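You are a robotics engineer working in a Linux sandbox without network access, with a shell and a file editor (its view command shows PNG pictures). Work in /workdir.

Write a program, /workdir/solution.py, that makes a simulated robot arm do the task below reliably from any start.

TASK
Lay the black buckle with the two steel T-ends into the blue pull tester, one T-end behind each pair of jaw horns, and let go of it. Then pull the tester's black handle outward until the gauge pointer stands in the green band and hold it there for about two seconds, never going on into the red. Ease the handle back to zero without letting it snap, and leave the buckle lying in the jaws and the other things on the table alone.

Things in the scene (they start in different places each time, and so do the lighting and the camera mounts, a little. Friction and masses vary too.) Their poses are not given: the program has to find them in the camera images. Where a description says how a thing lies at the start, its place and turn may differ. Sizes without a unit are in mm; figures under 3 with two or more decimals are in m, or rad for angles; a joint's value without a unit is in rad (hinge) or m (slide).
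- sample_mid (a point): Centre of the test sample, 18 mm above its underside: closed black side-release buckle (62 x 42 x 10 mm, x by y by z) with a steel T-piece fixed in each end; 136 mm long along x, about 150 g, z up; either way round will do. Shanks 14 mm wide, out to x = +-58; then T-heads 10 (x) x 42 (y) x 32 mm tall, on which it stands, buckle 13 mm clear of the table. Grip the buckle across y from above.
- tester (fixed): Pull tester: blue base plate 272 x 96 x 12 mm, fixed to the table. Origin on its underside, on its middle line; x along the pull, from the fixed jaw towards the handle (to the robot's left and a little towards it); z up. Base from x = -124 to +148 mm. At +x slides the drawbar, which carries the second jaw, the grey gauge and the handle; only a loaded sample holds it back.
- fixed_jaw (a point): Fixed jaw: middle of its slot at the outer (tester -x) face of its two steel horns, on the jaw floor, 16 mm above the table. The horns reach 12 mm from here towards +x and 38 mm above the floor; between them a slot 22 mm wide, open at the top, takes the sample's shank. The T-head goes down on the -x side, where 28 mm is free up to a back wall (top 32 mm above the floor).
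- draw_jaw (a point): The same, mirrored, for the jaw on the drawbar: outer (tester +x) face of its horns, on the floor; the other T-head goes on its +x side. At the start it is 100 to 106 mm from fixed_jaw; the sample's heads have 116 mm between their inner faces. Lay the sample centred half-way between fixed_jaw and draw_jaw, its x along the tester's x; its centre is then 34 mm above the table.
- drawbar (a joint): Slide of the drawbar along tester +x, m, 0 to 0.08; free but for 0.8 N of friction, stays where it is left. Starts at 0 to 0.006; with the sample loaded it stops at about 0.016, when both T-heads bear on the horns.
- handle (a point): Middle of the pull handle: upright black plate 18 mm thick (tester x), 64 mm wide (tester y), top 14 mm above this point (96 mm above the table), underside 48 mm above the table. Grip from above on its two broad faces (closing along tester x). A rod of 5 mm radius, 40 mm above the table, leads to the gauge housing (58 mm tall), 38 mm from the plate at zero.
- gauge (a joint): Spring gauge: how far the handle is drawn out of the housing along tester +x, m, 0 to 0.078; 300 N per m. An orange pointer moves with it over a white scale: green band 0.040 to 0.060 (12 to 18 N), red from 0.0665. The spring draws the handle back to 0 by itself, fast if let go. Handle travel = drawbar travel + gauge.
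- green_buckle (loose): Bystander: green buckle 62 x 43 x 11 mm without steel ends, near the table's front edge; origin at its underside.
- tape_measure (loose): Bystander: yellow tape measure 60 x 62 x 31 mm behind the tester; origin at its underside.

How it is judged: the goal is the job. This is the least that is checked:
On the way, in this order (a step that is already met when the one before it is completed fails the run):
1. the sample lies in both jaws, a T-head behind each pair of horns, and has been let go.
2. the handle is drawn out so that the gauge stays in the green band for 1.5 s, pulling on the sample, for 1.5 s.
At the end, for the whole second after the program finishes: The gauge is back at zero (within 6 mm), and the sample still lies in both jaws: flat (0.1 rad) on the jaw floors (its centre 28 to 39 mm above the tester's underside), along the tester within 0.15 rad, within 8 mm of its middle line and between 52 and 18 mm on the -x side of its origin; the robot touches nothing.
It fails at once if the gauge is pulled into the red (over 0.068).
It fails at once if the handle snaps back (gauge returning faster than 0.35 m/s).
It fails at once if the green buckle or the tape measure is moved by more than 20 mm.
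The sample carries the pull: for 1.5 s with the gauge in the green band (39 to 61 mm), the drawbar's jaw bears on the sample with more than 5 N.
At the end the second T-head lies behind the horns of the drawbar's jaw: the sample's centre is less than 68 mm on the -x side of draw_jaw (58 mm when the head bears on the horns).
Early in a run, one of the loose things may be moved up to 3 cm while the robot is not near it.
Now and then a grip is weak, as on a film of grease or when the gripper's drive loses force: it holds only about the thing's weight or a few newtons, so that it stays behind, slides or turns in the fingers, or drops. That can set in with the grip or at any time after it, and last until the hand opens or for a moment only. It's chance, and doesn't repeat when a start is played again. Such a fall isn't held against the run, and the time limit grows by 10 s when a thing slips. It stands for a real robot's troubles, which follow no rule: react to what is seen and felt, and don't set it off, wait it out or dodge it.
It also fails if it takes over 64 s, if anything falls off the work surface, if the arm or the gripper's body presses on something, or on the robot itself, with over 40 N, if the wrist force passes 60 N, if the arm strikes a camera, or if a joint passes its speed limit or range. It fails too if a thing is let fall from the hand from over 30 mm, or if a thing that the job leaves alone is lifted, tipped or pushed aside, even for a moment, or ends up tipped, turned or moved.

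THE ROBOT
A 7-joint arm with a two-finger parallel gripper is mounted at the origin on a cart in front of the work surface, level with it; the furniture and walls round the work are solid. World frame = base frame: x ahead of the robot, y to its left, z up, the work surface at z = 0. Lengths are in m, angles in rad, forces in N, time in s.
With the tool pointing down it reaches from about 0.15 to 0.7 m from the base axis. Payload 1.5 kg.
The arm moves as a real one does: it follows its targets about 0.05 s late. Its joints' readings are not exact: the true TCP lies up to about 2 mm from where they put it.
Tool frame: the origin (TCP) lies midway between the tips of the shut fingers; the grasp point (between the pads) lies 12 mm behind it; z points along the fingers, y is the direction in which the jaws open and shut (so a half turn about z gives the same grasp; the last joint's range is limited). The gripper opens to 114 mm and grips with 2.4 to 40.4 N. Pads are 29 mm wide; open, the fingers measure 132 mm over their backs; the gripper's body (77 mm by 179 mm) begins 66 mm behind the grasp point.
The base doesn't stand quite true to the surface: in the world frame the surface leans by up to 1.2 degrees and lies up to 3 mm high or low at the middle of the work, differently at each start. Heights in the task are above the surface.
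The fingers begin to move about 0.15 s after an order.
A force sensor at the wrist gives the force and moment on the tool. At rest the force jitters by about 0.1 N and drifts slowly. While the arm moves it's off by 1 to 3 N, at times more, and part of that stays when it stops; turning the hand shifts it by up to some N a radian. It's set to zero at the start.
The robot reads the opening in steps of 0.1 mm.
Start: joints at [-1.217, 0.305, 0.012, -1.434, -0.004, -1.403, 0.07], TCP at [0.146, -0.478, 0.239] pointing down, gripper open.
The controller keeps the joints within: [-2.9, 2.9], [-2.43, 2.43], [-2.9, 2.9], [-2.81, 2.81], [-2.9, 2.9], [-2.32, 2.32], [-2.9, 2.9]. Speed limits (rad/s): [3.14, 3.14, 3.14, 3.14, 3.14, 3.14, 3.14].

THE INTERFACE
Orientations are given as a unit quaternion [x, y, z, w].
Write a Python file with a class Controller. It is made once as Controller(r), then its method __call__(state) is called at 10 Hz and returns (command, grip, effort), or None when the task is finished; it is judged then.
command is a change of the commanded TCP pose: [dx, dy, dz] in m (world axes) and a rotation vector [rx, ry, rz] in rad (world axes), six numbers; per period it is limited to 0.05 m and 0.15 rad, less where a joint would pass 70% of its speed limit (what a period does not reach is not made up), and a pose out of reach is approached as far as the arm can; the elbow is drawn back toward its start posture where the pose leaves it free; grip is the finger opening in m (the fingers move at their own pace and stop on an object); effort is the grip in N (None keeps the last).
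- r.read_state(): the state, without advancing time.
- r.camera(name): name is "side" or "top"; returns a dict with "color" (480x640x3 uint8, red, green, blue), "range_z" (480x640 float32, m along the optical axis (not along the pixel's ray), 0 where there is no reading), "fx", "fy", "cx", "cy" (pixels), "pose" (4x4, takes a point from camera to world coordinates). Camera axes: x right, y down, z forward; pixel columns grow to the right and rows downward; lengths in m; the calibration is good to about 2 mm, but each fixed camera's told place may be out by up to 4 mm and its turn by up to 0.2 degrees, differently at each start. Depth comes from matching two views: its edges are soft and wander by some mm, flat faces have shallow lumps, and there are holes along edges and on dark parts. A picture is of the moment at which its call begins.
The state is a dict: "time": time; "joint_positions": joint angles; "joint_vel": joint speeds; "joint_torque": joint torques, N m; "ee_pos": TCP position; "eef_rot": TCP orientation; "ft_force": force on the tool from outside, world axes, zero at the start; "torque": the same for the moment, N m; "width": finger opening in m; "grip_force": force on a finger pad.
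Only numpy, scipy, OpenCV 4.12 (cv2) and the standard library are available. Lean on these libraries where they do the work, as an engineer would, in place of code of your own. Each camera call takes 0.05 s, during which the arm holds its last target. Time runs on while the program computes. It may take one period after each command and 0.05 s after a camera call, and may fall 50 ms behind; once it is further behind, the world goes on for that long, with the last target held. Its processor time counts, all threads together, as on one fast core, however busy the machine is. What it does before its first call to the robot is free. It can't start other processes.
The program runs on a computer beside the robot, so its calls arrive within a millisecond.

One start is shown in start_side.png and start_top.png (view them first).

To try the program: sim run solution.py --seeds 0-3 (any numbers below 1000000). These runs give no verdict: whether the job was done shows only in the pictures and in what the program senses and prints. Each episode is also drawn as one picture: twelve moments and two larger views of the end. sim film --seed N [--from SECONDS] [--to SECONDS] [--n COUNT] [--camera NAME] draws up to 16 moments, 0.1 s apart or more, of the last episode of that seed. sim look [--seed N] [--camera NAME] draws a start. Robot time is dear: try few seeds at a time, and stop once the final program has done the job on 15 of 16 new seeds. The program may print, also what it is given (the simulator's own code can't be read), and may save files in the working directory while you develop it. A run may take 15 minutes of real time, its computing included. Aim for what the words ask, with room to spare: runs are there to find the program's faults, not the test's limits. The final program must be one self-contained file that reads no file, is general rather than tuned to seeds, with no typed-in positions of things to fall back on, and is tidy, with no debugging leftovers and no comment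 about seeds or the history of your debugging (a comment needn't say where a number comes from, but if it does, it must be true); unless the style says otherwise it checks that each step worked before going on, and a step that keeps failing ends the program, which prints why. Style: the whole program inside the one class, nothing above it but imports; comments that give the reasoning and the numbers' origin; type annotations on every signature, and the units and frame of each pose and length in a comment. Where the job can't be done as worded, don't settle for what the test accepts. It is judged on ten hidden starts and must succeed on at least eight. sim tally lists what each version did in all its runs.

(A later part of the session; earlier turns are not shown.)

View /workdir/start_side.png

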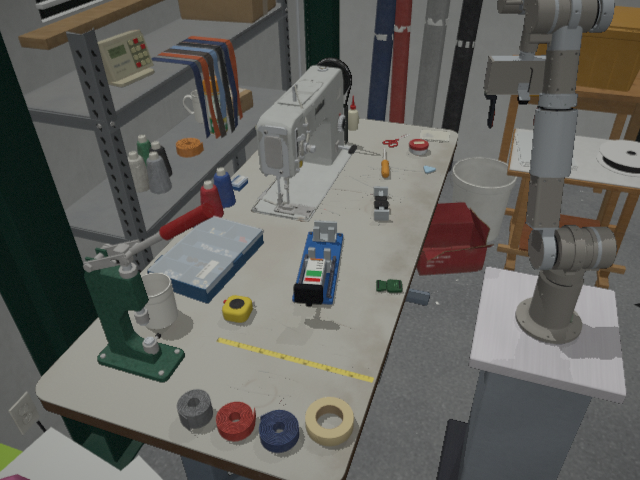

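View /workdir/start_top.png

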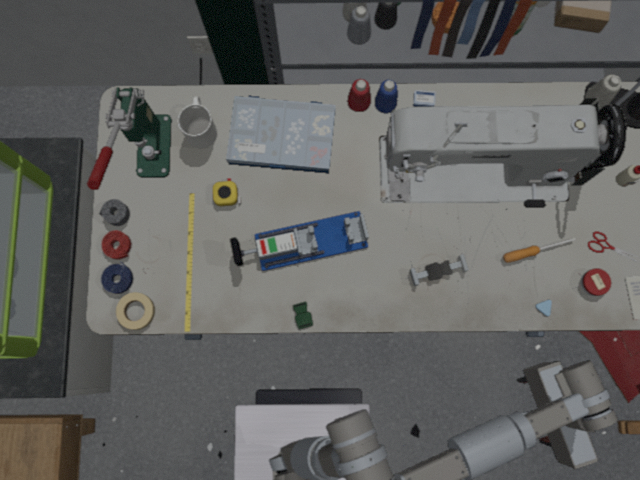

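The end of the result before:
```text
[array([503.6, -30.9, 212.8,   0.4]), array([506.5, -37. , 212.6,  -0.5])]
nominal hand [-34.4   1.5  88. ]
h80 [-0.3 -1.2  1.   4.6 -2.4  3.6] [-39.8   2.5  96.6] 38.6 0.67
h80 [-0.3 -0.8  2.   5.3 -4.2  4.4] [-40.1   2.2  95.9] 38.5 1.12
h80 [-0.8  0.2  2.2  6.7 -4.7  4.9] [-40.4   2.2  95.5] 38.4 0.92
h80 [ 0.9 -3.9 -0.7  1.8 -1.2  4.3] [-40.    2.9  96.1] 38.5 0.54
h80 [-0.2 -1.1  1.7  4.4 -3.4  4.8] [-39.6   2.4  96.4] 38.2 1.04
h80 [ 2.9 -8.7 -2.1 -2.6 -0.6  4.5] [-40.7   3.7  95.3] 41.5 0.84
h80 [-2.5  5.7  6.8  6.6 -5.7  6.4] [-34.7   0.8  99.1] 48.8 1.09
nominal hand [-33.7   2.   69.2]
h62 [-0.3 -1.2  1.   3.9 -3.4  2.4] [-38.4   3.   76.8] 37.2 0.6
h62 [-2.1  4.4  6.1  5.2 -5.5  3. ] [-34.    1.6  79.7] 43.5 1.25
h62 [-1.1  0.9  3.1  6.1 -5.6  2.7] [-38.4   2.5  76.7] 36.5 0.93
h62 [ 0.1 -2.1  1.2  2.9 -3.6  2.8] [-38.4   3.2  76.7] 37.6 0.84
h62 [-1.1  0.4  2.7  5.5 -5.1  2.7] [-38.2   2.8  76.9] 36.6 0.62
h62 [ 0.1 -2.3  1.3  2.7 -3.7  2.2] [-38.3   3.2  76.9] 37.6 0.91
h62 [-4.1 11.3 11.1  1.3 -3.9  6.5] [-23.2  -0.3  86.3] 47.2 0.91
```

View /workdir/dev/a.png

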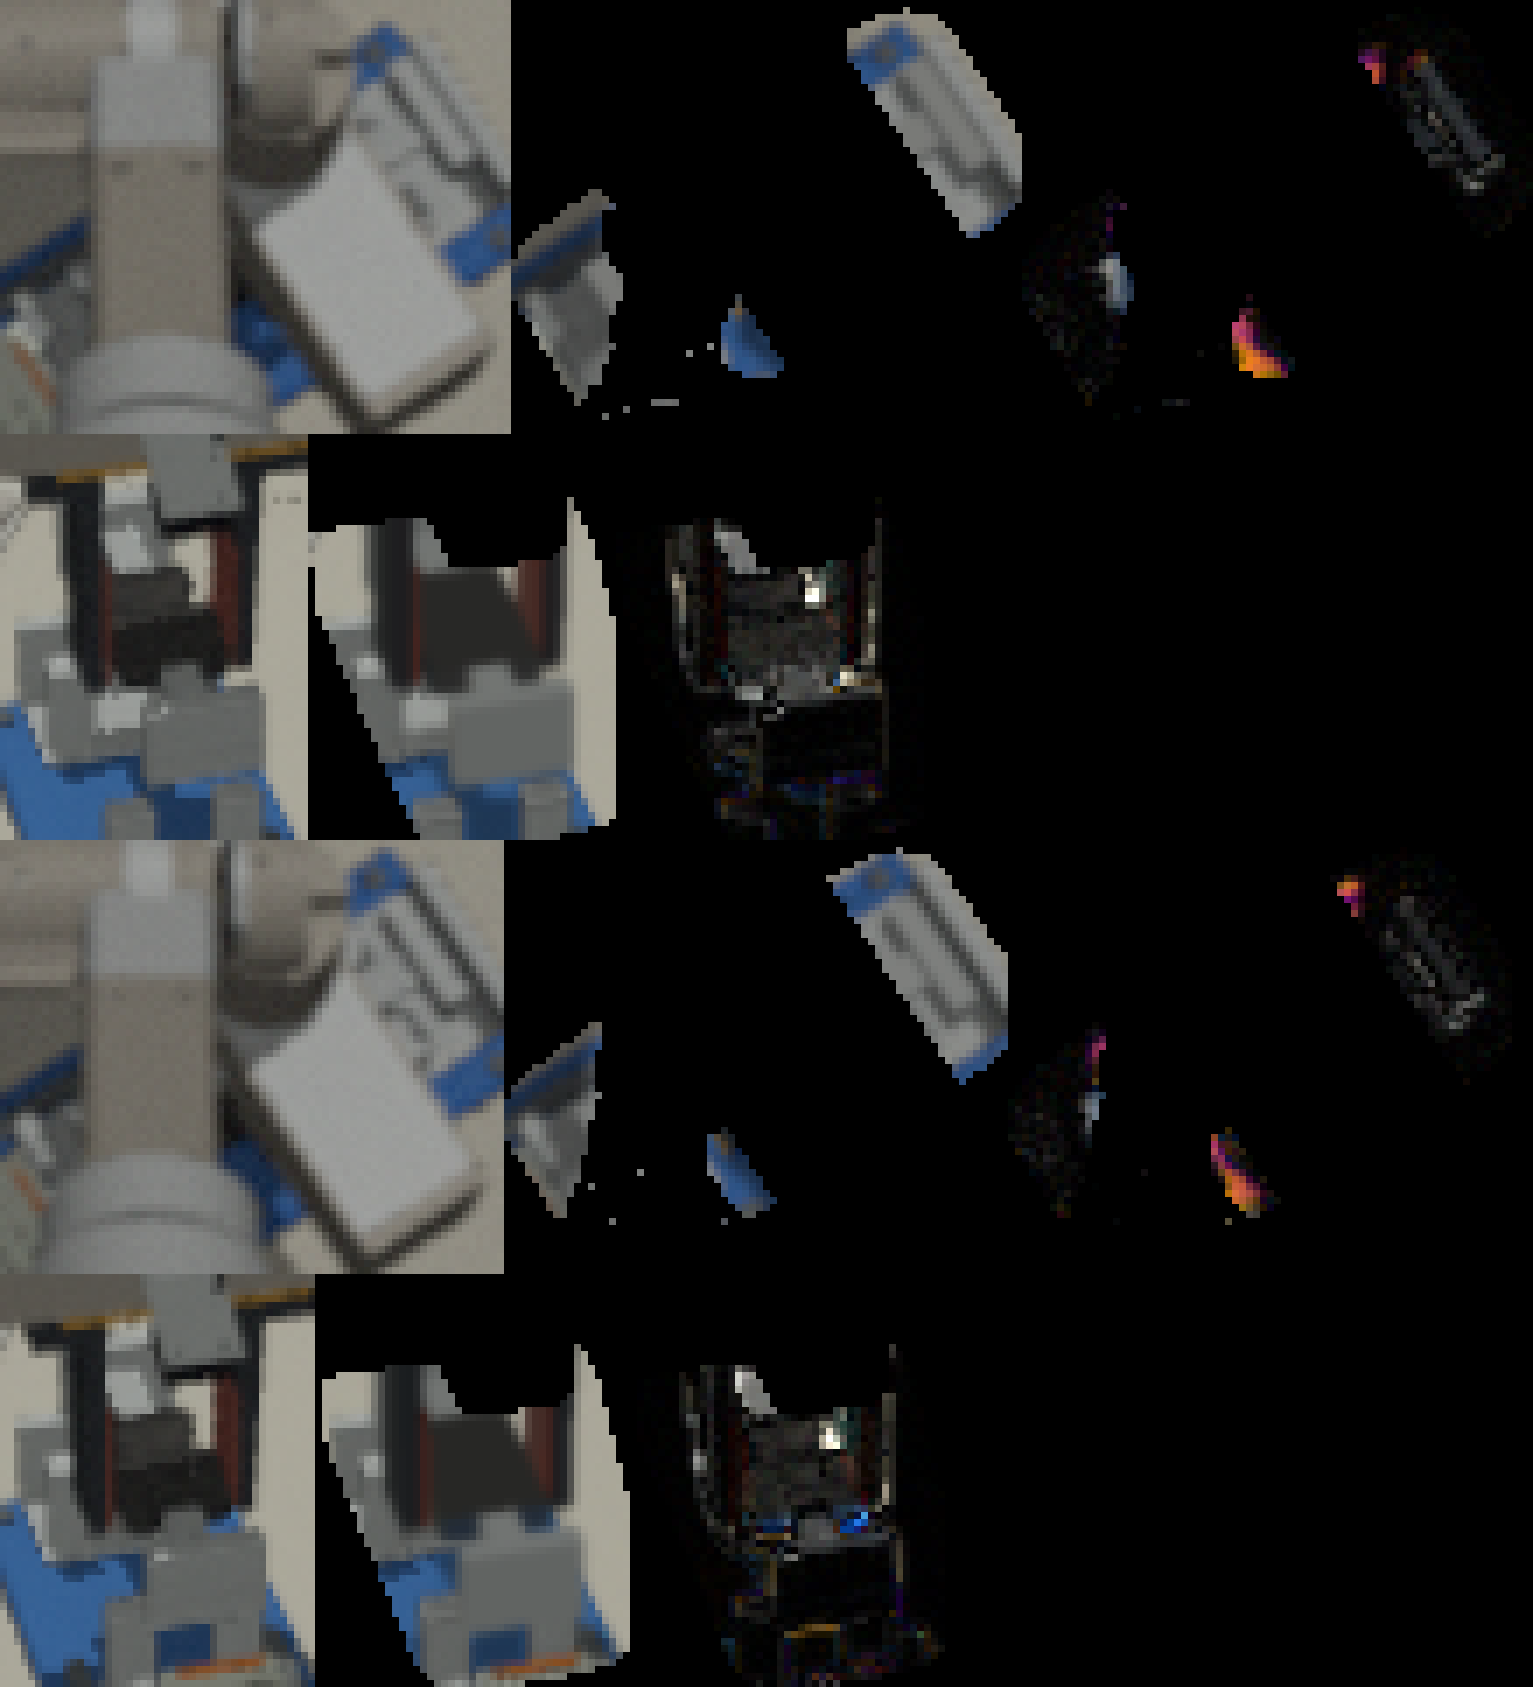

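```bash
cd /workdir; cat > solution.py <<'E'
import itertools
from typing import Any, Callable, Generator, Optional, Sequence

import cv2
import numpy as np
from scipy import ndimage
from scipy.optimize import least_squares
from scipy.spatial.transform import Rotation


class Controller:
    """Lays the buckle sample into the pull tester, pulls it to the green band and eases off.

    The slots leave the sample 4 mm of play, less than the cameras' mounting errors, and depth
    is lumpy. So poses come from fitting box models to the colour pictures, and the held sample
    is measured against the jaws in the same pictures, where those errors cancel.

    Poses are 4x4 matrices in m. The frames are:
      robot   the world frame, as the arm's readings give it;
      scene   the world frame, as the two cameras give it on average (some mm from robot);
      table   the work surface, z along its normal, x and y as in the scene;
      tester, sample   as in the task;
      hand    at the TCP, y along the closing direction, z up the fingers towards the wrist.
    Fit parameters are in mm and in 0.01 rad, which move an outline by about as much.
    """

    # A solid is a box: (scene pose, low corner in m, high corner in m, material).
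    Solid = tuple[np.ndarray, np.ndarray, np.ndarray, int]
    # A picture is the camera's dict, with its "name" added and its pose in the scene frame.
    Picture = dict[str, Any]
    # A motion yields one command per period and may return a result.
    Motion = Generator[np.ndarray, None, Any]

    class Setback(Exception):
        """A step did not work; the message says why."""

    PERIOD = 0.1  # s
    TRIES = 4
    RAYS = 3  # rays per pixel side when a model is drawn

    # Boxes: (material, x from, x to, y from, y to, z from, z to), mm in the owner's frame.
    # Sizes are the task's where it gives them, the rest were measured in the pictures.
    # BACKDROP stands for whatever the camera saw there with the sample and arm away.
    BACKDROP, STEEL, BLACK, BLUE, GREY, WHITE, GREEN, RED, FINGER = range(9)
    SAMPLE = (
        (BLACK, -31, 31, -19.5, 19.5, -5, 5),  # the waisted buckle at its mean width
        (STEEL, 31, 58, -7, 7, -5, 5), (STEEL, -58, -31, -7, 7, -5, 5),
        (STEEL, 58, 68, -21, 21, -18, 14), (STEEL, -68, -58, -21, 21, -18, 14))
    BASE = (
        (BLUE, -124, 148, -48, 48, 0, 12),
        (STEEL, -124, -78, -31, 31, 12, 16), (STEEL, -124, -118, -31, 31, 12, 48),
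        (STEEL, -90, -78, 11, 28, 16, 54), (STEEL, -90, -78, -28, -11, 16, 54),
        (GREY, -12, 136, 32, 40, 12, 21), (GREY, -12, 136, -40, -32, 12, 21))
    DRAWBAR = (  # with the slide at 0
        (STEEL, -2, 44, -31, 31, 12, 16), (STEEL, 38, 44, -31, 31, 12, 48),
        (STEEL, -2, 10, 11, 28, 16, 54), (STEEL, -2, 10, -28, -11, 16, 54),
        (WHITE, 47, 141, -21.5, 21.5, 14, 58.5),
        (GREEN, 94, 114, -18, 18, 57, 59), (RED, 120.5, 132, -18, 18, 57, 59),
        (STEEL, 141, 180, -4, 4, 36, 44), (BLACK, 180, 198, -32, 32, 48, 96))
    FINGERS = (  # shut on the buckle
        (FINGER, -13, 13, 23, 31, 0, 85), (FINGER, -13, 13, -31, -23, 0, 85),
        (RED, -13, 13, 21, 23, 0, 46), (RED, -13, 13, -23, -21, 0, 46))
    PALM = ((GREY, -24, 24, -88, 88, 85, 182), (GREY, -52, -24, -15, 15, 80, 100))

    # Tester frame, m, with the slide at 0; they follow from the boxes above.
    JAW_MIDDLE_X = -0.040
    POINTER_ZERO_X = 0.054
    HANDLE_X = 0.189
    SCALE_Z = 0.059
    SEATED_Z = 0.034  # sample centre when it lies on the jaw floors
    CARRY_Z = 0.088  # sample centre when its heads clear the horns by 16 mm
    HANDLE_GRIP_Z = 0.070  # TCP when the grasp point is at the handle point
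    CLEAR_Z = 0.135  # TCP well above the handle, the tester's highest part
    LOADED_SLIDE = 0.016  # m of drawbar travel until both heads bear
    GAUGE_GOAL = 0.050  # m, middle of the green band
    STANDING_Z = 0.018  # m, sample centre above the surface it stands on
    GRIP_DEPTH = 0.010  # m, sample centre above the TCP: the tips stay 8 mm off the table

    def __init__(self, r: Any) -> None:
        self.robot = r
        self.state = r.read_state()
        self.home = self._hand()  # robot frame; from here the arm hides nothing
        self.target = self.home.copy()  # commanded hand pose, robot frame
        self.opening = 0.076  # m; leaves 17 mm on each side of the buckle
        self.effort = 30.0  # N
        self.table = np.eye(4)  # scene frame
        self.tester = np.eye(4)  # scene frame
        self.slide = 0.0  # drawbar travel, m
        self.hand_error = np.zeros(3)  # hand in the scene minus hand in the robot frame, m
        self.alignment = {"top": np.eye(4), "side": np.eye(4)}  # a camera's world to scene
        self.backdrops: dict[str, np.ndarray] = {}
        self.job = self._job()

    def __call__(self, state: dict[str, Any]) -> Optional[tuple[np.ndarray, float, float]]:
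        self.state = state
        try:
            command = next(self.job)
        except StopIteration:
            return None
        except self.Setback as reason:
            print(f"Giving up: {reason}.")
            return None
        return command, self.opening, self.effort

    # ---------------------------------------------------------------- the job

    def _job(self) -> Motion:
        pictures = self._survey()
        sample = self._find_sample(pictures)
        self._keep_backdrops(pictures, sample)
        yield from self._load(sample)
        yield from self._test()
        yield from self._move(self.home, 0.3)
        pictures = self._pictures("top", "side")
        if not self._is_seated(pictures):
            raise self.Setback("the sample no longer lies in the jaws after the pull")
        if abs(self._read_gauge(pictures[0])) > 0.005:
            raise self.Setback("the gauge did not return to zero")
        print("Done: sample tested, gauge at zero, sample left in the jaws.")

    def _load(self, sample: np.ndarray) -> Motion:
        """Gets the sample (scene pose) into the jaws; ends with the hand above the handle."""
        free_spot = sample  # where it can be set down for a new grip
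        for _ in range(self.TRIES):
            try:
                if not self._lies_in_jaws(sample):
                    yield from self._pick(sample)
                    yield from self._insert()
                    yield from self._let_go(0.060)
                # From above the jaws the hand hides the sample from the top camera only,
                # from above the handle it hides it from the side camera only.
                side = self._pictures("side")
                self.opening = 0.046  # m; 14 mm on each side of the handle
                yield from self._move(self._handle_pose(self.CLEAR_Z), 0.22)
                if self._is_seated(self._pictures("top") + side):
                    return
                raise self.Setback("the sample does not lie in both jaws")
            except self.Setback as reason:
                print(f"Loading: {reason}.")
            if self._holds_sample():
                yield from self._set_down(free_spot)
            yield from self._let_go(0.076)
            yield from self._move(self.home, 0.3)
            sample = self._find_sample(self._pictures("top", "side"))
        raise self.Setback(f"the sample was not loaded in {self.TRIES} tries")

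    def _pick(self, sample: np.ndarray) -> Motion:
        """Grips the buckle (scene pose) and lifts it to where it clears the horns."""
        self.opening, self.effort = 0.076, 30.0
        yield from self._move(self._raised(self._grip_pose(sample), 0.09), 0.28)
        sample = self._follow_sample(sample)
        grip = self._grip_pose(sample)
        yield from self._move(self._raised(grip, 0.03), 0.1)
        yield from self._glide(grip, 0.04, 5.0)
        if self._hand()[2, 3] - grip[2, 3] > 0.009:  # the tips would not reach the buckle
            raise self.Setback("the fingers landed on something above the buckle")
        yield from self._set_fingers(0.0)
        if not self._holds_sample():
            raise self.Setback("the fingers did not close on the buckle")
        # A sample that came to rest on top of the tester needs lifting off it too.
        rise = max(self._carry_pose()[2, 3] - grip[2, 3], 0.025)
        yield from self._move(self._raised(grip, rise), 0.08, carrying=True)

    def _insert(self) -> Motion:
        """Carries the sample over the jaws, lines it up by sight and lowers it by touch."""
        yield from self._move(self._carry_pose(), 0.16, carrying=True)
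        # Steps to the side of a spot that proved blocked; tester frame, m, about the play there.
        along = itertools.cycle(([0.005, 0, 0], [-0.005, 0, 0]))
        across = itertools.cycle(([0, 0.004, 0], [0, -0.004, 0]))
        search = np.zeros(3)
        for _ in range(self.TRIES):
            yield from self._wait(0.3)
            sample, hand = self._measure_held_sample()
            goal = self.tester @ self._pose(
                search + [self.JAW_MIDDLE_X + self.slide / 2, 0, self.SEATED_Z], yaw=np.pi)
            seat = goal @ np.linalg.inv(sample) @ hand  # robot frame
            above = self._raised(seat, self.CARRY_Z - self.SEATED_Z)
            yield from self._move(above, 0.03, carrying=True)
            # Aim 4 mm past the floor, so that touch ends the descent; 1.5 N of it is the weight.
            yield from self._glide(self._raised(seat, -0.004), 0.025, 3.0)
            if not self._holds_sample():
                raise self.Setback("the sample slipped out of the fingers above the jaws")
            short = self._hand()[2, 3] - seat[2, 3]
            if short < 0.010:
                return
            # A shank lands on a horn 25 mm short, a head on a wall or horn 32 or 38 mm short.
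            print(f"Loading: the sample touched down {short * 1000:.0f} mm above the jaw floors.")
            search = np.array(next(along if short > 0.030 else across))
            yield from self._move(above, 0.06, carrying=True)
        raise self.Setback("the sample does not go down into the jaws")

    def _set_down(self, spot: np.ndarray) -> Motion:
        """Stands a badly held sample on the table at spot (scene pose), which levels it."""
        grip = self._grip_pose(spot)
        height = self._carry_pose()[2, 3] + 0.03  # robot frame, m; an end may hang down
        try:
            for place in (self.target, grip):
                yield from self._move(self._raised(place, height - place[2, 3]), 0.15,
                                      carrying=True)
            yield from self._glide(grip, 0.05, 12.0)
        except self.Setback as reason:
            print(f"Setting down: {reason}.")

    def _let_go(self, opening: float) -> Motion:
        """Opens the fingers to opening (m) and rises clear of the tester."""
        yield from self._set_fingers(opening)
        rise = self._handle_pose(self.CLEAR_Z)[2, 3] - self.target[2, 3]
        yield from self._move(self._raised(self.target, max(rise, 0.0)), 0.13, limit=30.0)

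    def _test(self) -> Motion:
        """Does the pull, with a new grip after any setback; ends clear above the handle."""
        for _ in range(self.TRIES):
            try:
                yield from self._grip_handle()
                yield from self._pull()
                yield from self._let_go(0.046)
                return
            except self.Setback as reason:
                print(f"Pulling: {reason}.")
            yield from self._let_go(0.046)
            self.slide = self._pointer_x(self._pictures("top")[0]) - self.POINTER_ZERO_X
            yield from self._move(self._handle_pose(self.CLEAR_Z), 0.1)
        raise self.Setback(f"the pull did not work in {self.TRIES} tries")

    def _grip_handle(self) -> Motion:
        self.effort = 40.0  # N; the spring's 15 N bear on one finger and try to open the hand
        grip = self._handle_pose(self.HANDLE_GRIP_Z)
        if not (yield from self._glide(grip, 0.06, 7.0)):
            raise self.Setback("a finger landed on the handle")
        yield from self._set_fingers(0.0)
        if not self._holds_handle():
            raise self.Setback("the fingers did not close on the handle")

    def _pull(self) -> Motion:
        """Draws the gripped handle to the green band, and back to zero whatever happens."""
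        # The pointer moves with the handle, so it ties the arm's readings to the gauge.
        slack = self.POINTER_ZERO_X + self.LOADED_SLIDE - self._pointer_x(self._pictures("top")[0])
        zero = self._drawn(self.target, self._draw_of(self._hand(), self.target) + slack)
        try:
            yield from self._draw_and_hold(zero)
        except self.Setback:
            yield from self._ease_back(zero)
            raise
        yield from self._ease_back(zero)

    def _draw_and_hold(self, zero: np.ndarray) -> Motion:
        """zero: hand pose (robot frame) at which the sample bears and the gauge reads 0."""
        rest = self.state["ft_force"].copy()
        deadline = self.state["time"] + 10.0
        held_since = self.state["time"]
        while self.state["time"] - held_since < 2.0:
            gauge = reach = self._draw_of(self._hand(), zero)  # m
            load = (rest - self.state["ft_force"]) @ self.tester[:3, 0]  # N
            if not self._holds_handle():
                raise self.Setback("the grip on the handle gave way")
            # Red begins at 66.5 mm and 20 N; at 30 mm a held spring pulls with 9 N.
            if reach > 0.060 or load > 21.0:
                raise self.Setback("the pull came too near the red")
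            if reach > 0.030 and load < 4.0:
                raise self.Setback("the sample does not hold the drawbar back")
            if self.state["time"] > deadline:
                raise self.Setback("the pointer did not settle in the green band")
            if reach > 0.035:
                gauge = self._read_gauge(self._pictures("top")[0])
            error = self.GAUGE_GOAL - gauge
            if abs(error) > 0.007:
                held_since = self.state["time"]
            # The arm yields about 10 mm under the load, so the target is led by feedback.
            step = float(np.clip(0.3 * error, -0.003, 0.003))
            yield from self._step(self._drawn(self.target, step))

    def _ease_back(self, zero: np.ndarray) -> Motion:
        """Returns the hand to zero (robot frame) at a tenth of the speed that counts as a snap."""
        if self._draw_of(self.target, zero) > 0:
            yield from self._glide(zero, 0.035, np.inf, free=False)
        yield from self._wait(0.3)

    def _holds_sample(self) -> bool:
        # The buckle is 42 mm wide, less at its waist; open or empty fingers press on nothing.
        return self.opening == 0.0 and 0.030 < self.state["width"] < 0.048

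    def _holds_handle(self) -> bool:
        return 0.015 < self.state["width"] < 0.022  # the plate is 18 mm thick

    # ---------------------------------------------------------------- poses

    @staticmethod
    def _pose(position: Sequence[float], yaw: float = 0.0, pitch: float = 0.0,
              roll: float = 0.0) -> np.ndarray:
        """Pose from a position (m) and angles (rad) in the parent frame."""
        pose = np.eye(4)
        pose[:3, :3] = Rotation.from_euler("ZYX", [yaw, pitch, roll]).as_matrix()
        pose[:3, 3] = position
        return pose

    def _fit_pose(self, x: np.ndarray) -> np.ndarray:
        """Pose from fit parameters: x, y, z in mm, then yaw and perhaps pitch in 0.01 rad."""
        return self._pose(x[:3] / 1000, *(x[3:] / 100))

    def _hand(self) -> np.ndarray:
        """The hand's pose by the arm's readings, robot frame."""
        pose = self._pose(self.state["ee_pos"])
        pose[:3, :3] = Rotation.from_quat(self.state["eef_rot"]).as_matrix() * [1, -1, -1]
        return pose

    def _raised(self, pose: np.ndarray, height: float) -> np.ndarray:
        """pose (robot frame), height (m) further up."""
        return self._pose([0, 0, height]) @ pose

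    def _drawn(self, pose: np.ndarray, distance: float) -> np.ndarray:
        """pose (robot frame), distance (m) further along the pull."""
        return self._pose(distance * self.tester[:3, 0]) @ pose

    def _draw_of(self, pose: np.ndarray, origin: np.ndarray) -> float:
        """How far (m) pose lies beyond origin along the pull; both in the robot frame."""
        return float((pose[:3, 3] - origin[:3, 3]) @ self.tester[:3, 0])

    def _grip_pose(self, sample: np.ndarray) -> np.ndarray:
        """Hand pose (robot frame) that holds a sample at the given scene pose."""
        # Of the two ways round, hand x against the pull is nearest the start posture and keeps
        # the bracket on the hand's side off the T-head that the top camera has to see.
        yaw = np.pi if sample[:3, 0] @ self.tester[:3, 0] > 0 else 0.0
        return self._pose(-self.hand_error) @ sample @ self._pose([0, 0, -self.GRIP_DEPTH], yaw)

    def _carry_pose(self) -> np.ndarray:
        """Hand pose (robot frame) that holds the sample above the jaws."""
        return self._grip_pose(
            self.tester @ self._pose([self.JAW_MIDDLE_X + self.slide / 2, 0, self.CARRY_Z]))

    def _handle_pose(self, height: float) -> np.ndarray:
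        """Hand pose (robot frame) astride the handle, the TCP at height (m, tester frame)."""
        return (self._pose(-self.hand_error) @ self.tester
                @ self._pose([self.HANDLE_X + self.slide, 0, height], yaw=-np.pi / 2))

    # ---------------------------------------------------------------- motion

    @staticmethod
    def _difference(goal: np.ndarray, start: np.ndarray) -> np.ndarray:
        """Shift (m) and rotation vector (rad) from start to goal, robot frame."""
        turn = Rotation.from_matrix(goal[:3, :3] @ start[:3, :3].T).as_rotvec()
        return np.r_[goal[:3, 3] - start[:3, 3], turn]

    def _advanced(self, pose: np.ndarray, change: np.ndarray) -> np.ndarray:
        """pose after a shift (m) and rotation vector (rad), robot frame."""
        result = self._pose(pose[:3, 3] + change[:3])
        result[:3, :3] = Rotation.from_rotvec(change[3:]).as_matrix() @ pose[:3, :3]
        return result

    def _step(self, pose: np.ndarray, free: bool = False) -> Motion:
        """Commands pose (robot frame) for one period; free says that nothing holds the hand."""
        command = self._difference(pose, self.target)
        yield command
        self.target = pose
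        if free:
            # Commands are relative, so the controller's target is known only through readings,
            # which joint friction makes wander by 2 mm: average them over some 25 periods.
            # The arm is half a period behind its target.
            expected = self._advanced(pose, -command / 2)
            self.target = self._advanced(pose, 0.04 * self._difference(self._hand(), expected))

    def _wait(self, seconds: float) -> Motion:
        for _ in range(round(seconds / self.PERIOD)):
            yield np.zeros(6)

    def _move(self, goal: np.ndarray, speed: float, carrying: bool = False,
              limit: float = 12.0) -> Motion:
        """Eases to goal (robot frame) at a mean speed (m/s); over limit (N) is a collision."""
        start, rest = self.target, self.state["ft_force"].copy()
        change = self._difference(goal, start)
        # Turning at a mean 0.9 rad/s peaks just under the limit of 0.15 rad per period.
        seconds = max(np.linalg.norm(change[:3]) / speed, np.linalg.norm(change[3:]) / 0.9, 0.3)
        for u in np.linspace(0, 1, int(np.ceil(seconds / self.PERIOD)) + 1)[1:]:
            yield from self._step(self._advanced(start, u * u * (3 - 2 * u) * change), free=True)
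            if carrying and not self._holds_sample():
                raise self.Setback("the sample slipped out of the fingers")
            if np.linalg.norm(self.state["ft_force"] - rest) > limit:
                yield from self._step(self._hand())
                raise self.Setback("the hand ran into something")

    def _glide(self, goal: np.ndarray, speed: float, touch: float, free: bool = True) -> Motion:
        """Goes to goal (robot frame) at a steady speed (m/s).

        Returns False if it stopped on the way because the hand was pushed up by touch (N).
        """
        start, rest = self.target, self.state["ft_force"][2]
        change = self._difference(goal, start)
        periods = int(np.ceil(np.linalg.norm(change[:3]) / speed / self.PERIOD))
        for u in np.linspace(0, 1, periods + 1)[1:]:
            yield from self._step(self._advanced(start, u * change), free)
            if self.state["ft_force"][2] - rest > touch:
                yield from self._step(
                    self._raised(self.target, self._hand()[2, 3] - self.target[2, 3]))
                return False
        return True

    def _set_fingers(self, opening: float) -> Motion:
        """Orders an opening (m) and waits until the fingers have stopped."""
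        self.opening = opening
        yield from self._wait(0.3)  # they start 0.15 s late
        for _ in range(15):
            width = self.state["width"]
            yield from self._wait(self.PERIOD)
            if abs(self.state["width"] - width) < 0.0005:
                return

    # ---------------------------------------------------------------- finding things

    def _pictures(self, *names: str) -> list[Picture]:
        pictures = [dict(self.robot.camera(name), name=name) for name in names]
        return [dict(p, pose=self.alignment[p["name"]] @ p["pose"]) for p in pictures]

    def _survey(self) -> list[Picture]:
        """Finds table and tester, aligns the cameras on the tester and returns the pictures."""
        pictures = self._pictures("top", "side")
        slope_x, slope_y = np.mean([self._table_slopes(p) for p in pictures], axis=0)
        self.table = self._pose([0, 0, 0], pitch=-slope_x, roll=slope_y)
        guess = self._guess_tester(pictures[0])
        # Depth is up to 10 mm off in height, whereas the surface is within 3 mm of z = 0 in the
        # middle of the work, where the tester stands. So depth gives only the slopes.
        self.table = self._raised(self.table, -(self.table @ self._fit_pose(guess))[2, 3])

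        def pose(x: np.ndarray) -> np.ndarray:  # x, y, yaw on the table to a scene pose
            return self.table @ self._fit_pose(np.r_[x[:2], 0, x[2]])

        def model(x: np.ndarray) -> list[Controller.Solid]:  # x, y, yaw, slide
            return self._tester_solids(pose(x), x[3] / 1000)

        start = np.r_[guess[[0, 1, 3]], 3.0]
        fits = []
        for picture in pictures:
            window = self._window(picture, model(start), 7)
            starts = [start + [dx, dy, 0, 0] for dx in (-5, 0, 5) for dy in (-8, 0, 8)]
            start = self._fit([window], model, starts[4:5] if not fits else starts, np.zeros(4))
            fits.append(start)
        mean = np.mean(fits, axis=0)
        if np.linalg.norm(fits[0][:2] - fits[1][:2]) > 25 or not -3 < mean[3] < 10:
            raise self.Setback("the cameras do not agree on the tester")
        self.tester, self.slide = pose(mean), max(fits[0][3] / 1000, 0.0)
        for picture, fit in zip(pictures, fits):
            self.alignment[picture["name"]] = self.tester @ np.linalg.inv(pose(fit))
            picture["pose"] = self.alignment[picture["name"]] @ picture["pose"]
        return pictures

    def _table_slopes(self, picture: Picture) -> np.ndarray:
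        """Slopes of the work surface along world x and y, from the depth within reach."""
        points = self._points(picture)[::4, ::4].reshape(-1, 3)
        points = points[(np.abs(points[:, 2]) < 0.03) & (points[:, 0] > 0.2)
                        & (np.linalg.norm(points[:, :2], axis=1) < 0.8)]
        if len(points) < 500:
            raise self.Setback("the work surface is not in sight")
        terms = np.c_[points[:, :2], np.ones(len(points))]

        def gaps(plane: np.ndarray) -> np.ndarray:  # m
            return terms @ plane - points[:, 2]

        return least_squares(gaps, np.zeros(3), loss="cauchy", f_scale=0.004).x[:2]

    def _blobs(self, picture: Picture, height: float,
               select: Callable[[np.ndarray, np.ndarray], np.ndarray]) -> list[np.ndarray]:
        """Patches within reach on a plane at height (m), as points in mm in the table frame.

        select turns colours and their scene points (m) into a mask; there is a point every 2 mm.
        """
        grid = np.stack(np.mgrid[200:760:2, -560:560:2], axis=-1)
        points = self._apply(self.table, np.dstack([grid / 1000, np.full(grid.shape[:2], height)]))
        mask = select(self._colours(picture, points), points)
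        count, labels = cv2.connectedComponents(mask.astype(np.uint8))
        return [grid[labels == k].astype(np.float32) for k in range(1, count)]

    def _guess_tester(self, top: Picture) -> np.ndarray:
        """Rough x, y, z (mm) and yaw (0.01 rad) of the tester on the table, by its blue plate."""
        def blue(colours: np.ndarray, _: np.ndarray) -> np.ndarray:
            mask = colours[..., 2] - colours[..., 0] > 0.15 * colours.sum(axis=-1) + 5
            return ndimage.binary_closing(mask, iterations=3)

        for blob in self._blobs(top, 0.006, blue):
            centre, (length, width), degrees = cv2.minAreaRect(blob)
            if abs(max(length, width) - 272) < 25 and abs(min(length, width) - 96) < 15:
                yaw = np.radians(degrees + 90 * (length < width)) % np.pi  # +x is to the left
                # The plate's middle is 12 mm along x from the origin.
                return np.r_[centre - 12 * np.array([np.cos(yaw), np.sin(yaw)]), 0, 100 * yaw]
        raise self.Setback("the tester is not in sight")

    def _find_sample(self, pictures: list[Picture]) -> np.ndarray:
        """Scene pose of the sample, on the table or on the tester; pictures are top and side."""
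        to_tester = np.linalg.inv(self.tester)

        def black(colours: np.ndarray, points: np.ndarray) -> np.ndarray:
            # The buckle is a quarter as bright as the table, shadows about half as bright.
            dark = colours.max(axis=-1) < 0.42 * np.median(colours)
            neutral = np.ptp(colours, axis=-1) < 14  # unlike the green buckle
            local = self._apply(to_tester, points)
            handle = (local[..., 0] > 0.15) & (np.abs(local[..., 1]) < 0.06)
            return ndimage.binary_opening(dark & neutral & ~handle, iterations=4)

        # The waisted buckle covers about 2200 mm2, and each point stands for 4 mm2.
        blobs = self._blobs(pictures[0], self.STANDING_Z, black)
        misfits = [abs(4 * len(blob) - 2200) for blob in blobs]
        if not blobs or min(misfits) > 1100:
            raise self.Setback("no sample lying flat is in sight")
        blob = blobs[int(np.argmin(misfits))]
        axis = np.linalg.eigh(np.cov(blob.T))[1][:, 1]
        yaw = 100 * np.arctan2(axis[1], axis[0])
        centre = np.r_[blob.mean(axis=0), 1000 * self.STANDING_Z]  # table frame, mm

        # After a fall it may lie on the tester, higher up the camera's ray and aslant.
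        local = self._apply(to_tester @ self.table, centre / 1000)
        near_tester = abs(local[0]) < 0.2 and abs(local[1]) < 0.11
        rises, pitches = ((0, 16, 28, 41, 54), (-30, 0, 30)) if near_tester else ((0,), (0,))
        ray = 1000 * self._apply(np.linalg.inv(self.table), pictures[0]["pose"][:3, 3]) - centre
        starts = [np.r_[centre + rise * ray / ray[2], yaw + turn, pitch]
                  for rise in rises for pitch in pitches for turn in (-15, 0, 15)]
        x = self._fit_sample(pictures, self.table, starts)
        if x[2] < 1000 * self.STANDING_Z + 5:  # it stands on the table
            x[2], x[4] = 1000 * self.STANDING_Z, 0.0
        return self.table @ self._fit_pose(x)

    def _follow_sample(self, sample: np.ndarray) -> np.ndarray:
        """The sample's scene pose once the hand is above it, as it may have been moved since."""
        if (np.linalg.inv(self.table) @ sample)[2, 3] > self.STANDING_Z + 0.001:
            return sample  # one view can't place a sample that does not stand on the table

        def pose(x: np.ndarray) -> np.ndarray:  # x, y, yaw from its old pose to a scene pose
            return sample @ self._fit_pose(np.r_[x[:2], 0, x[2]])

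        def model(x: np.ndarray) -> list[Controller.Solid]:
            return self._solids(pose(x), self.SAMPLE)

        starts = [np.array([dx, dy, 0.0]) for dx in range(-30, 31, 10) for dy in range(-30, 31, 10)
                  if np.hypot(dx, dy) < 35]
        window = self._window(self._pictures("side")[0], model(np.zeros(3)), 15)
        x = self._fit([window], model, starts, np.zeros(3))
        # Within one view's error the earlier pose, from both cameras, is the better one.
        return pose(x) if np.linalg.norm(x) > 5 else sample

    def _fit_sample(self, pictures: list[Picture], frame: np.ndarray,
                    starts: list[np.ndarray]) -> np.ndarray:
        """x, y, z (mm), yaw, pitch (0.01 rad) of the lying sample in frame (a scene pose)."""
        def model(x: np.ndarray) -> list[Controller.Solid]:
            return self._solids(frame @ self._fit_pose(x), self.SAMPLE)

        extent = [solid for start in starts for solid in model(start)]
        windows = [self._window(picture, extent, 6) for picture in pictures]
        for window in windows:  # the tester may stand in front of it
            window["depth"], _ = self._cast(window, self._tester_solids(self.tester, self.slide))
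        return self._fit(windows, model, starts, np.zeros(5))

    def _is_seated(self, pictures: list[Picture]) -> bool:
        """Whether the top and side pictures show the sample lying in both jaws."""
        # The buckle has to be found in the picture itself: a fit alone always gives a pose.
        try:
            return self._lies_in_jaws(self._find_sample(pictures))
        except self.Setback:
            return False

    def _lies_in_jaws(self, sample: np.ndarray) -> bool:
        """Whether a sample at this scene pose has both heads down behind the horns."""
        local = np.linalg.inv(self.tester) @ sample
        # The fixed jaw lets the centre lie 10 mm before to 8 mm beyond the middle; 2 mm for error.
        offset = local[:3, 3] - [self.JAW_MIDDLE_X - 0.001, 0, self.SEATED_Z]
        return bool(np.all(np.abs(offset) < [0.011, 0.006, 0.006])
                    and np.all(np.abs(local[1:3, 0]) < 0.1))

    def _measure_held_sample(self) -> tuple[np.ndarray, np.ndarray]:
        """Scene pose of the held sample and robot pose of the hand, at the same moment."""
        pictures = self._pictures("top")
        self.state = self.robot.read_state()
        hand = self._hand()
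        pictures += self._pictures("side")
        seen_hand = self._pose(self.hand_error) @ hand  # scene frame

        def pose(x: np.ndarray) -> np.ndarray:
            # x: the hand's shift in the scene, then what the pads leave free in the hand frame:
            # the sample's slide along x and z, and its pitch.
            return self._fit_pose(x[:3]) @ seen_hand @ self._pose(
                [x[3] / 1000, 0, self.GRIP_DEPTH + x[4] / 1000], pitch=x[5] / 100)

        def model(x: np.ndarray) -> list[Controller.Solid]:
            return (self._solids(pose(x), self.SAMPLE)
                    + self._solids(self._fit_pose(x[:3]) @ seen_hand, self.FINGERS))

        windows = [self._window(picture, model(np.zeros(6)), 7) for picture in pictures]
        for window in windows:  # leave out the palm, and by its depth the arm above it
            palm = np.isfinite(self._cast(window, self._solids(seen_hand, self.PALM))[0])
            hidden = ndimage.binary_dilation(palm[1::self.RAYS, 1::self.RAYS])
            picture, crop = window["picture"], window["crop"]
            if picture["name"] == "top":
                hidden |= self._points(picture)[crop][..., 2] > hand[2, 3] + 0.15
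            window["mask"] &= ~hidden

        stiffness = np.array([3.0, 3.0, 6.0, 3.0, 5.0, 5.0])
        starts = [np.r_[side * hand[:3, 1], 0, 0, pitch]
                  for side in (0, -4, 4) for pitch in (0, -20, 20, -40, 40)]
        x = self._fit(windows, model, starts, stiffness, 4)
        # Along the side camera's line of sight only the top camera's view of one T-head counts,
        # and the jaw's back wall looks much like it: try that whole line.
        sight = pictures[1]["pose"][:3, 3] - hand[:3, 3]
        starts = [x + np.r_[step * sight / np.linalg.norm(sight), 0, 0, 0]
                  for step in (0, -3, 3, -6, 6, -9, 9, -12, 12)]
        x = self._fit(windows, model, starts, stiffness)

        # Beyond 15 mm a finger comes near the horns, beyond 0.25 rad the hand leans too far.
        if abs(x[3]) > 15 or abs(x[5]) > 25:
            raise self.Setback("the sample has slid or turned in the fingers")
        if abs(x[5]) < 6:  # within the fit's own scatter
            x[5] = 0.0
        sample = pose(x)
        self.hand_error = self.hand_error + x[:3] / 1000
        return sample, hand

    def _scale_profile(self, top: Picture) -> tuple[np.ndarray, np.ndarray]:
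        """Places along the scale (m, tester x) and the shares of red, green and blue there."""
        x, y = np.meshgrid(np.arange(0.045, 0.150, 0.0005), np.linspace(-0.012, 0.012, 9))
        points = self._apply(self.tester, np.dstack([x, y, np.full_like(x, self.SCALE_Z)]))
        colours = self._colours(top, points).mean(axis=0)
        return x[0], colours / colours.sum(axis=1, keepdims=True)  # shares ignore shadows

    def _pointer_x(self, top: Picture) -> float:
        """Place of the orange pointer, m along tester x."""
        places, shares = self._scale_profile(top)
        # Red minus blue is alike on white and green. The top hat keeps what is under 8 mm wide,
        # and green minus blue tells orange from the crest of the red band.
        peaks = ndimage.white_tophat(shares[:, 0] - shares[:, 2], size=16)
        peaks[shares[:, 1] - shares[:, 2] < 0.015] = 0.0
        if peaks.max() < 0.04:
            raise self.Setback("the gauge pointer is not in sight")
        return float(places[np.argmax(peaks)])

    def _read_gauge(self, top: Picture) -> float:
        """The gauge (m), from the pointer's place against the 20 mm long green band."""
        places, shares = self._scale_profile(top)
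        band = places[np.argmax(ndimage.uniform_filter1d(shares[:, 1] - shares[:, 2], 41))]
        return self.GAUGE_GOAL + self._pointer_x(top) - float(band)

    def _keep_backdrops(self, pictures: list[Picture], sample: np.ndarray) -> None:
        """Keeps the pictures with the sample (scene pose) and its shadow painted out."""
        for picture in pictures:
            window = self._window(picture, self._solids(sample, self.SAMPLE), 9)
            backdrop = picture["color"].astype(np.float32)
            backdrop[window["crop"]][window["mask"]] = window["backdrop"][window["mask"]]
            self.backdrops[picture["name"]] = backdrop

    # ---------------------------------------------------------------- camera geometry

    @staticmethod
    def _apply(pose: np.ndarray, points: np.ndarray) -> np.ndarray:
        """Takes points (m) from a pose's own frame to its parent frame."""
        return points @ pose[:3, :3].T + pose[:3, 3]

    def _project(self, picture: Picture, points: np.ndarray) -> np.ndarray:
        """Pixel columns and rows of scene points (m)."""
        local = (points - picture["pose"][:3, 3]) @ picture["pose"][:3, :3]
        return (local[..., :2] / local[..., 2:] * [picture["fx"], picture["fy"]]
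                + [picture["cx"], picture["cy"]])

    @staticmethod
    def _rays(picture: Picture, columns: np.ndarray, rows: np.ndarray) -> np.ndarray:
        """Scene directions through pixels, scaled to 1 along the optical axis."""
        local = np.dstack([(columns - picture["cx"]) / picture["fx"],
                           (rows - picture["cy"]) / picture["fy"], np.ones(rows.shape)])
        return local @ picture["pose"][:3, :3].T

    def _points(self, picture: Picture) -> np.ndarray:
        """Scene point (m) of each pixel; a pixel without depth gets the camera's own place."""
        rows, columns = np.indices(picture["range_z"].shape)
        return (picture["pose"][:3, 3]
                + self._rays(picture, columns, rows) * picture["range_z"][..., None])

    def _colours(self, picture: Picture, points: np.ndarray) -> np.ndarray:
        """Colours seen at a grid of scene points (m)."""
        pixels = self._project(picture, points).astype(np.float32)
        return cv2.remap(picture["color"], pixels, None, cv2.INTER_LINEAR).astype(np.float32)

    # ---------------------------------------------------------------- model fitting

    @staticmethod
    def _solids(pose: np.ndarray, boxes: Sequence[Sequence[float]]) -> list[Solid]:
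        """The boxes (mm) of a thing at a scene pose."""
        return [(pose, np.array(box[1::2]) / 1000, np.array(box[2::2]) / 1000, int(box[0]))
                for box in boxes]

    def _tester_solids(self, pose: np.ndarray, slide: float) -> list[Solid]:
        """The tester at a scene pose, its drawbar drawn out by slide (m)."""
        return (self._solids(pose, self.BASE)
                + self._solids(pose @ self._pose([slide, 0, 0]), self.DRAWBAR))

    def _corners(self, picture: Picture, solid: Solid) -> np.ndarray:
        """Pixel columns and rows of a solid's eight corners."""
        pose, low, high, _ = solid
        corners = np.array(list(itertools.product(*zip(low, high))))
        return self._project(picture, self._apply(pose, corners))

    def _window(self, picture: Picture, solids: list[Solid], margin: int) -> dict[str, Any]:
        """The part of a picture within margin (pixels) of the solids, prepared for fitting."""
        corners = np.concatenate([self._corners(picture, solid) for solid in solids])
        outline = np.zeros(picture["range_z"].shape, np.uint8)
        hull = cv2.convexHull(corners.round().astype(np.int32))
        cv2.fillConvexPoly(outline, hull, 1)
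        cv2.polylines(outline, [hull], True, 1, 2 * margin)
        left, top, width, height = cv2.boundingRect(outline)
        crop = np.s_[top:top + height, left:left + width]
        image, mask = picture["color"][crop].astype(np.float32), outline[crop] > 0
        if picture["name"] in self.backdrops:
            backdrop = self.backdrops[picture["name"]][crop]
        else:  # plain table, in the colour round the solids
            backdrop = np.broadcast_to(np.median(image[~mask], axis=0), image.shape)
        rows, columns = np.indices((height * self.RAYS, width * self.RAYS))
        rays = self._rays(picture, left + (columns + 0.5) / self.RAYS - 0.5,
                          top + (rows + 0.5) / self.RAYS - 0.5)
        return {"picture": picture, "crop": crop, "origin": np.array([left, top]),
                "image": image, "mask": mask, "backdrop": backdrop,
                "rays": np.ascontiguousarray(np.moveaxis(rays, 2, 0), np.float32),
                "pixel": rows // self.RAYS * width + columns // self.RAYS,
                "depth": np.full(rows.shape, np.inf, np.float32)}

    def _cast(self, window: dict[str, Any], solids: list[Solid]) -> tuple[np.ndarray, np.ndarray]:
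        """Depth (m) and face met by each of a window's rays: 3 * material + axis, or 0."""
        picture, depth = window["picture"], window["depth"].copy()
        faces = np.zeros(depth.shape, int)
        for solid in solids:
            pose, low, high, material = solid
            corners = (self._corners(picture, solid) - window["origin"] + 0.5) * self.RAYS
            left, top = np.maximum(corners.min(axis=0), 0).astype(int)
            right, bottom = np.maximum(corners.max(axis=0) + 1, 0).astype(int)
            part = np.s_[top:bottom, left:right]
            # Slab test in the box's own frame.
            eye = (picture["pose"][:3, 3] - pose[:3, 3]) @ pose[:3, :3]
            rays = np.einsum("ij,ihw->jhw", pose[:3, :3].astype(np.float32),
                             window["rays"][:, top:bottom, left:right])
            rays[rays == 0] = 1e-9
            first, second = ((side - eye).astype(np.float32)[:, None, None] / rays
                             for side in (low, high))
            entries = np.minimum(first, second)
            entry = entries.max(axis=0)
            hit = (entry < np.maximum(first, second).min(axis=0)) & (entry < depth[part])
            depth[part][hit] = entry[hit]
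            faces[part][hit] = (3 * material + (entries[1] == entry)
                                + 2 * (entries[2] == entry))[hit]
        return depth, faces

    def _mismatch(self, window: dict[str, Any], solids: list[Solid]) -> np.ndarray:
        """Picture minus drawn model, in grey levels, whatever the lighting."""
        image, backdrop, mask = window["image"], window["backdrop"], window["mask"]
        faces = self._cast(window, solids)[1]
        used = np.bincount(faces.ravel(), minlength=4) > 0
        used[[0, 3]] = True  # always the backdrop and one face, so that the shapes hold
        count = int(used.sum())
        slots = window["pixel"] * count + (np.cumsum(used) - 1)[faces]
        cover = np.bincount(slots.ravel(), minlength=mask.size * count).astype(np.float32)
        cover = cv2.GaussianBlur(cover.reshape(*mask.shape, count) / self.RAYS ** 2, (3, 3), 0.55)
        # The backdrop may lie in shadow; at an outline its shade is taken from next to it.
        shade = np.clip((image * backdrop).sum(axis=-1) / ((backdrop ** 2).sum(axis=-1) + 1),
                        0.45, 1.1)
        clear = cover[..., 0] ** 6 + 1e-4
        shade = cv2.GaussianBlur(clear * shade, (5, 5), 0.7) / cv2.GaussianBlur(clear, (5, 5), 0.7)
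        rest = (image - (cover[..., 0] * shade)[..., None] * backdrop)[mask]
        # Each face takes the colour that suits it best.
        shares = cover[mask][:, 1:]
        colours = np.linalg.solve(shares.T @ shares + 0.01 * np.eye(count - 1), shares.T @ rest)
        error = rest - shares @ colours
        # Hue counts more than brightness, which shadows on the solids disturb.
        brightness = error.mean(axis=1, keepdims=True)
        return (brightness + 2.5 * (error - brightness)).ravel()

    def _fit(self, windows: list[dict[str, Any]], model: Callable[[np.ndarray], list[Solid]],
             starts: list[np.ndarray], stiffness: np.ndarray, rounds: int = 8) -> np.ndarray:
        """Parameters (mm, 0.01 rad) at which model best matches, refined from the best start.

        stiffness draws each parameter towards zero, in grey levels per unit.
        """
        def residuals(x: np.ndarray) -> np.ndarray:
            solids = model(x)
            errors = np.concatenate([self._mismatch(window, solids) for window in windows])
            # Errors over 8 grey levels, from what the model lacks, count only linearly.
            return np.r_[errors / (1 + (errors / 8) ** 2) ** 0.25, stiffness * x]

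        start = starts[int(np.argmin([np.sum(residuals(x) ** 2) for x in starts]))]

        def shifted(change: np.ndarray) -> np.ndarray:
            return residuals(start + change)

        def slopes(change: np.ndarray) -> np.ndarray:
            # The drawing changes in steps of one ray, about 0.8 mm, so smaller probes see noise.
            return np.stack([(shifted(change + probe) - shifted(change - probe)) / 1.6
                             for probe in 0.8 * np.eye(len(start))], axis=1)

        return start + least_squares(shifted, np.zeros(len(start)), slopes, x_scale=5.0,
                                     ftol=2e-3, max_nfev=rounds).x
E
cat > dev/off.py <<'E'
import sys,pickle,time,numpy as np
sys.path.insert(0,'/workdir');from solution import Controller
np.set_printoptions(suppress=True,precision=1,linewidth=200)
class R:
    def __init__(s,d):s.d=d
    def read_state(s):return s.d['st']
    def camera(s,n):c=s.d[n];return c[0] if isinstance(c,list) else c
def show(T):return np.r_[T[:3,3]*1e3,np.arctan2(T[1,0],T[0,0])*100,-T[2,0]*100]
def start(d):
    r=R(d);c=Controller(r);t=time.time();p=c._survey();t1=time.time();s=c._find_sample(p);t2=time.time();c._keep_backdrops(p,s)
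    print(show(c.tester),round(c.slide*1e3,1),show(c.alignment['top']@c.tester)-show(c.tester),show(s),'t %.2f %.2f'%(t1-t,t2-t1),'gauge %.1f'%(c._read_gauge(p[0])*1e3));return r,c,s,p
if __name__=='__main__':
  for n in range(6):
    r,c,s,p=start(pickle.load(open(f'cap{n}.pkl','rb')))
    t=time.time();print('   follow',[(show(c._follow_sample(c._pose(o)@s))-show(s))[[0,1,3]] for o in([.03,0,0],[-.02,.02,0],[0,-.03,0])],(time.time()-t)/3)
    P=c._points(p[0]);k=(P[...,2]>.06)&(P[...,2]<.5)&(P[...,1]<-.15)&(P[...,1]>-.5)&(P[...,0]>.4);print('   tall from x',np.percentile(P[k][:,0],.5)*1e3)
  log,im=pickle.load(open('ex.pkl','rb'));r,c,s,p=start(im['start']);I=np.linalg.inv(c.tester)
  r.d=im['above'];print(show(c._follow_sample(c._pose([.02,-.02,0])@s)))
  for k in('h80','h62'):
    for e in([0,0,0],[0,.006,-.003],[0,-.006,.003],[.006,0,0],[-.006,0,0],[0,.008,.004]):
      r.d=im[k];c.hand_error=np.array(e,float);t=time.time();S,H=c._measure_held_sample();print(k,show(I@S),c.hand_error*1e3,round(time.time()-t,2))
  r.d=dict(top=im['overh']['top'],side=im['up']['side']);t=time.time();print(show(I@c._find_sample(c._pictures('top','side'))),time.time()-t)
  for k in('h0','pull','end'):r.d=im[k];q=c._pictures('top')[0];print(k,c._pointer_x(q),c._read_gauge(q))
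E
cd dev; OMP_NUM_THREADS=1 python3 off.py
```

```text
[505.2 -34.2   0.  212.7  -0.6] 0.2 [ 1.6 -3.4 -0.  -0.1  0. ] [ 416.1 -323.6   19.5  123.     0.5] t 1.81 0.37 gauge 72.5
   follow [array([-0.8, -0.4, -0.5]), array([-0.4, -1.6, -0.5]), array([-0.2, -1.3, -0.5])] 0.2643851439158122
   tall from x 666.8563016913184
[597.4  60.8   0.1 198.2   0.8] 1.9 [ 0.8  0.6  0.  -0.1 -0. ] [ 562.9 -373.2   16.2  296.7    2.4] t 1.67 0.34 gauge 0.5
   follow [array([ 0. , -3.2,  1.8]), array([-0.6, -1.3,  1.2]), array([-12.3, -55.8,   2.5])] 0.27235666910807294
   tall from x 670.7477769222505
[595.2 -46.8   0.1 175.8  -1.2] 5.4 [-3.7  4.7  0.1  0.2  0. ] [ 431.2 -224.    16.   289.5   -0.4] t 1.44 0.52 gauge -0.0
   follow [array([0.6, 0.9, 0.6]), array([0.6, 0.6, 0.3]), array([0.5, 1.5, 0.4])] 0.37904032071431476
   tall from x 671.827710078992
[505.6  87.4   0.1 178.8  -1.6] 5.3 [-0.2  3.9  0.1  0.2  0. ] [ 507.5 -192.    13.3  265.8   -0.4] t 1.49 0.49 gauge -0.5
   follow [array([-0.7,  4.2, -0.8]), array([-0.5,  3.8, -0.6]), array([  8.3, -58.3,  -3.1])] 0.3160868485768636
   tall from x 675.4473191612394
[561.5 -39.1   0.  186.4  -1.7] 1.7 [0.9 1.  0.  0.2 0. ] [ 389.3 -235.1   14.6  125.3   -1.7] t 1.31 0.61 gauge 72.0
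   follow [array([-0.7,  0.5, -0.2]), array([-0.5, -0. , -0.3]), array([-0.6,  1.3, -0.8])] 0.31347354253133136
   tall from x 676.6460135716405
[588.8  36.2  -0.  178.4  -0.2] 5.5 [ 2.4  1.2 -0.   0.3 -0. ] [ 497.2 -327.8   19.2   99.     0.7] t 1.55 0.53 gauge 72.5
   follow [array([ 51.9, -30.7,  -2.2]), array([-45.7,  42. ,   2.2]), array([ 24.4, -60.5,   5.7])] 0.2821260293324788
   tall from x 667.9958640492625
[505.2 -34.1   0.  212.7  -0.7] 0.2 [ 1.6 -3.4 -0.  -0.2  0. ] [ 416.1 -323.6   19.5  122.8    0.5] t 1.60 0.40 gauge 72.5
[ 414.7 -322.9   19.8  124.     0.5]
h80 [-40.1   2.7  95.6 313.9  -0.6] [-0.6 -1.1  1.8] 1.25
h80 [-42.3   3.8  85.5 314.1  17.8] [ 1.2 -6.4 -3.4] 1.05
h80 [-40.    3.   96.1 313.9  -0.6] [ 1.1 -4.6  1.3] 1.19
h80 [-39.8   2.4  95.7 313.9  -0.6] [ 0.  -1.6  0.9] 1.17
h80 [-40.    2.9  95.7 313.9  -0.6] [-0.  -2.5  0.4] 1.46
h80 [-40.4   3.   94.9 313.9  -0.6] [-0.2 -2.4  0.6] 1.15
h62 [-38.8   3.4  75.8 314.   -0.5] [-0.1 -2.3  0. ] 1.15
h62 [-39.9   4.   68.1 314.1  16. ] [ 0.6 -4.8 -2.1] 1.18
h62 [-39.    3.7  75.7 314.   -0.5] [ 0.3 -3.7  0.3] 1.29
h62 [-38.8   3.4  75.8 314.   -0.5] [ 0.  -2.5  0.4] 1.25
h62 [-38.9   3.6  74.7 314.   -0.5] [ 0.2 -3.2 -0.9] 1.19
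h62 [-38.8   3.6  75.6 314.   -0.5] [ 0.2 -3.2  0.5] 1.28
[-38.8   0.3  32.8  -0.1  -1.6] 0.7893035411834717
h0 0.06150000000000001 0.003999999999999962
pull 0.14250000000000007 0.073
end 0.14200000000000007 0.073
```

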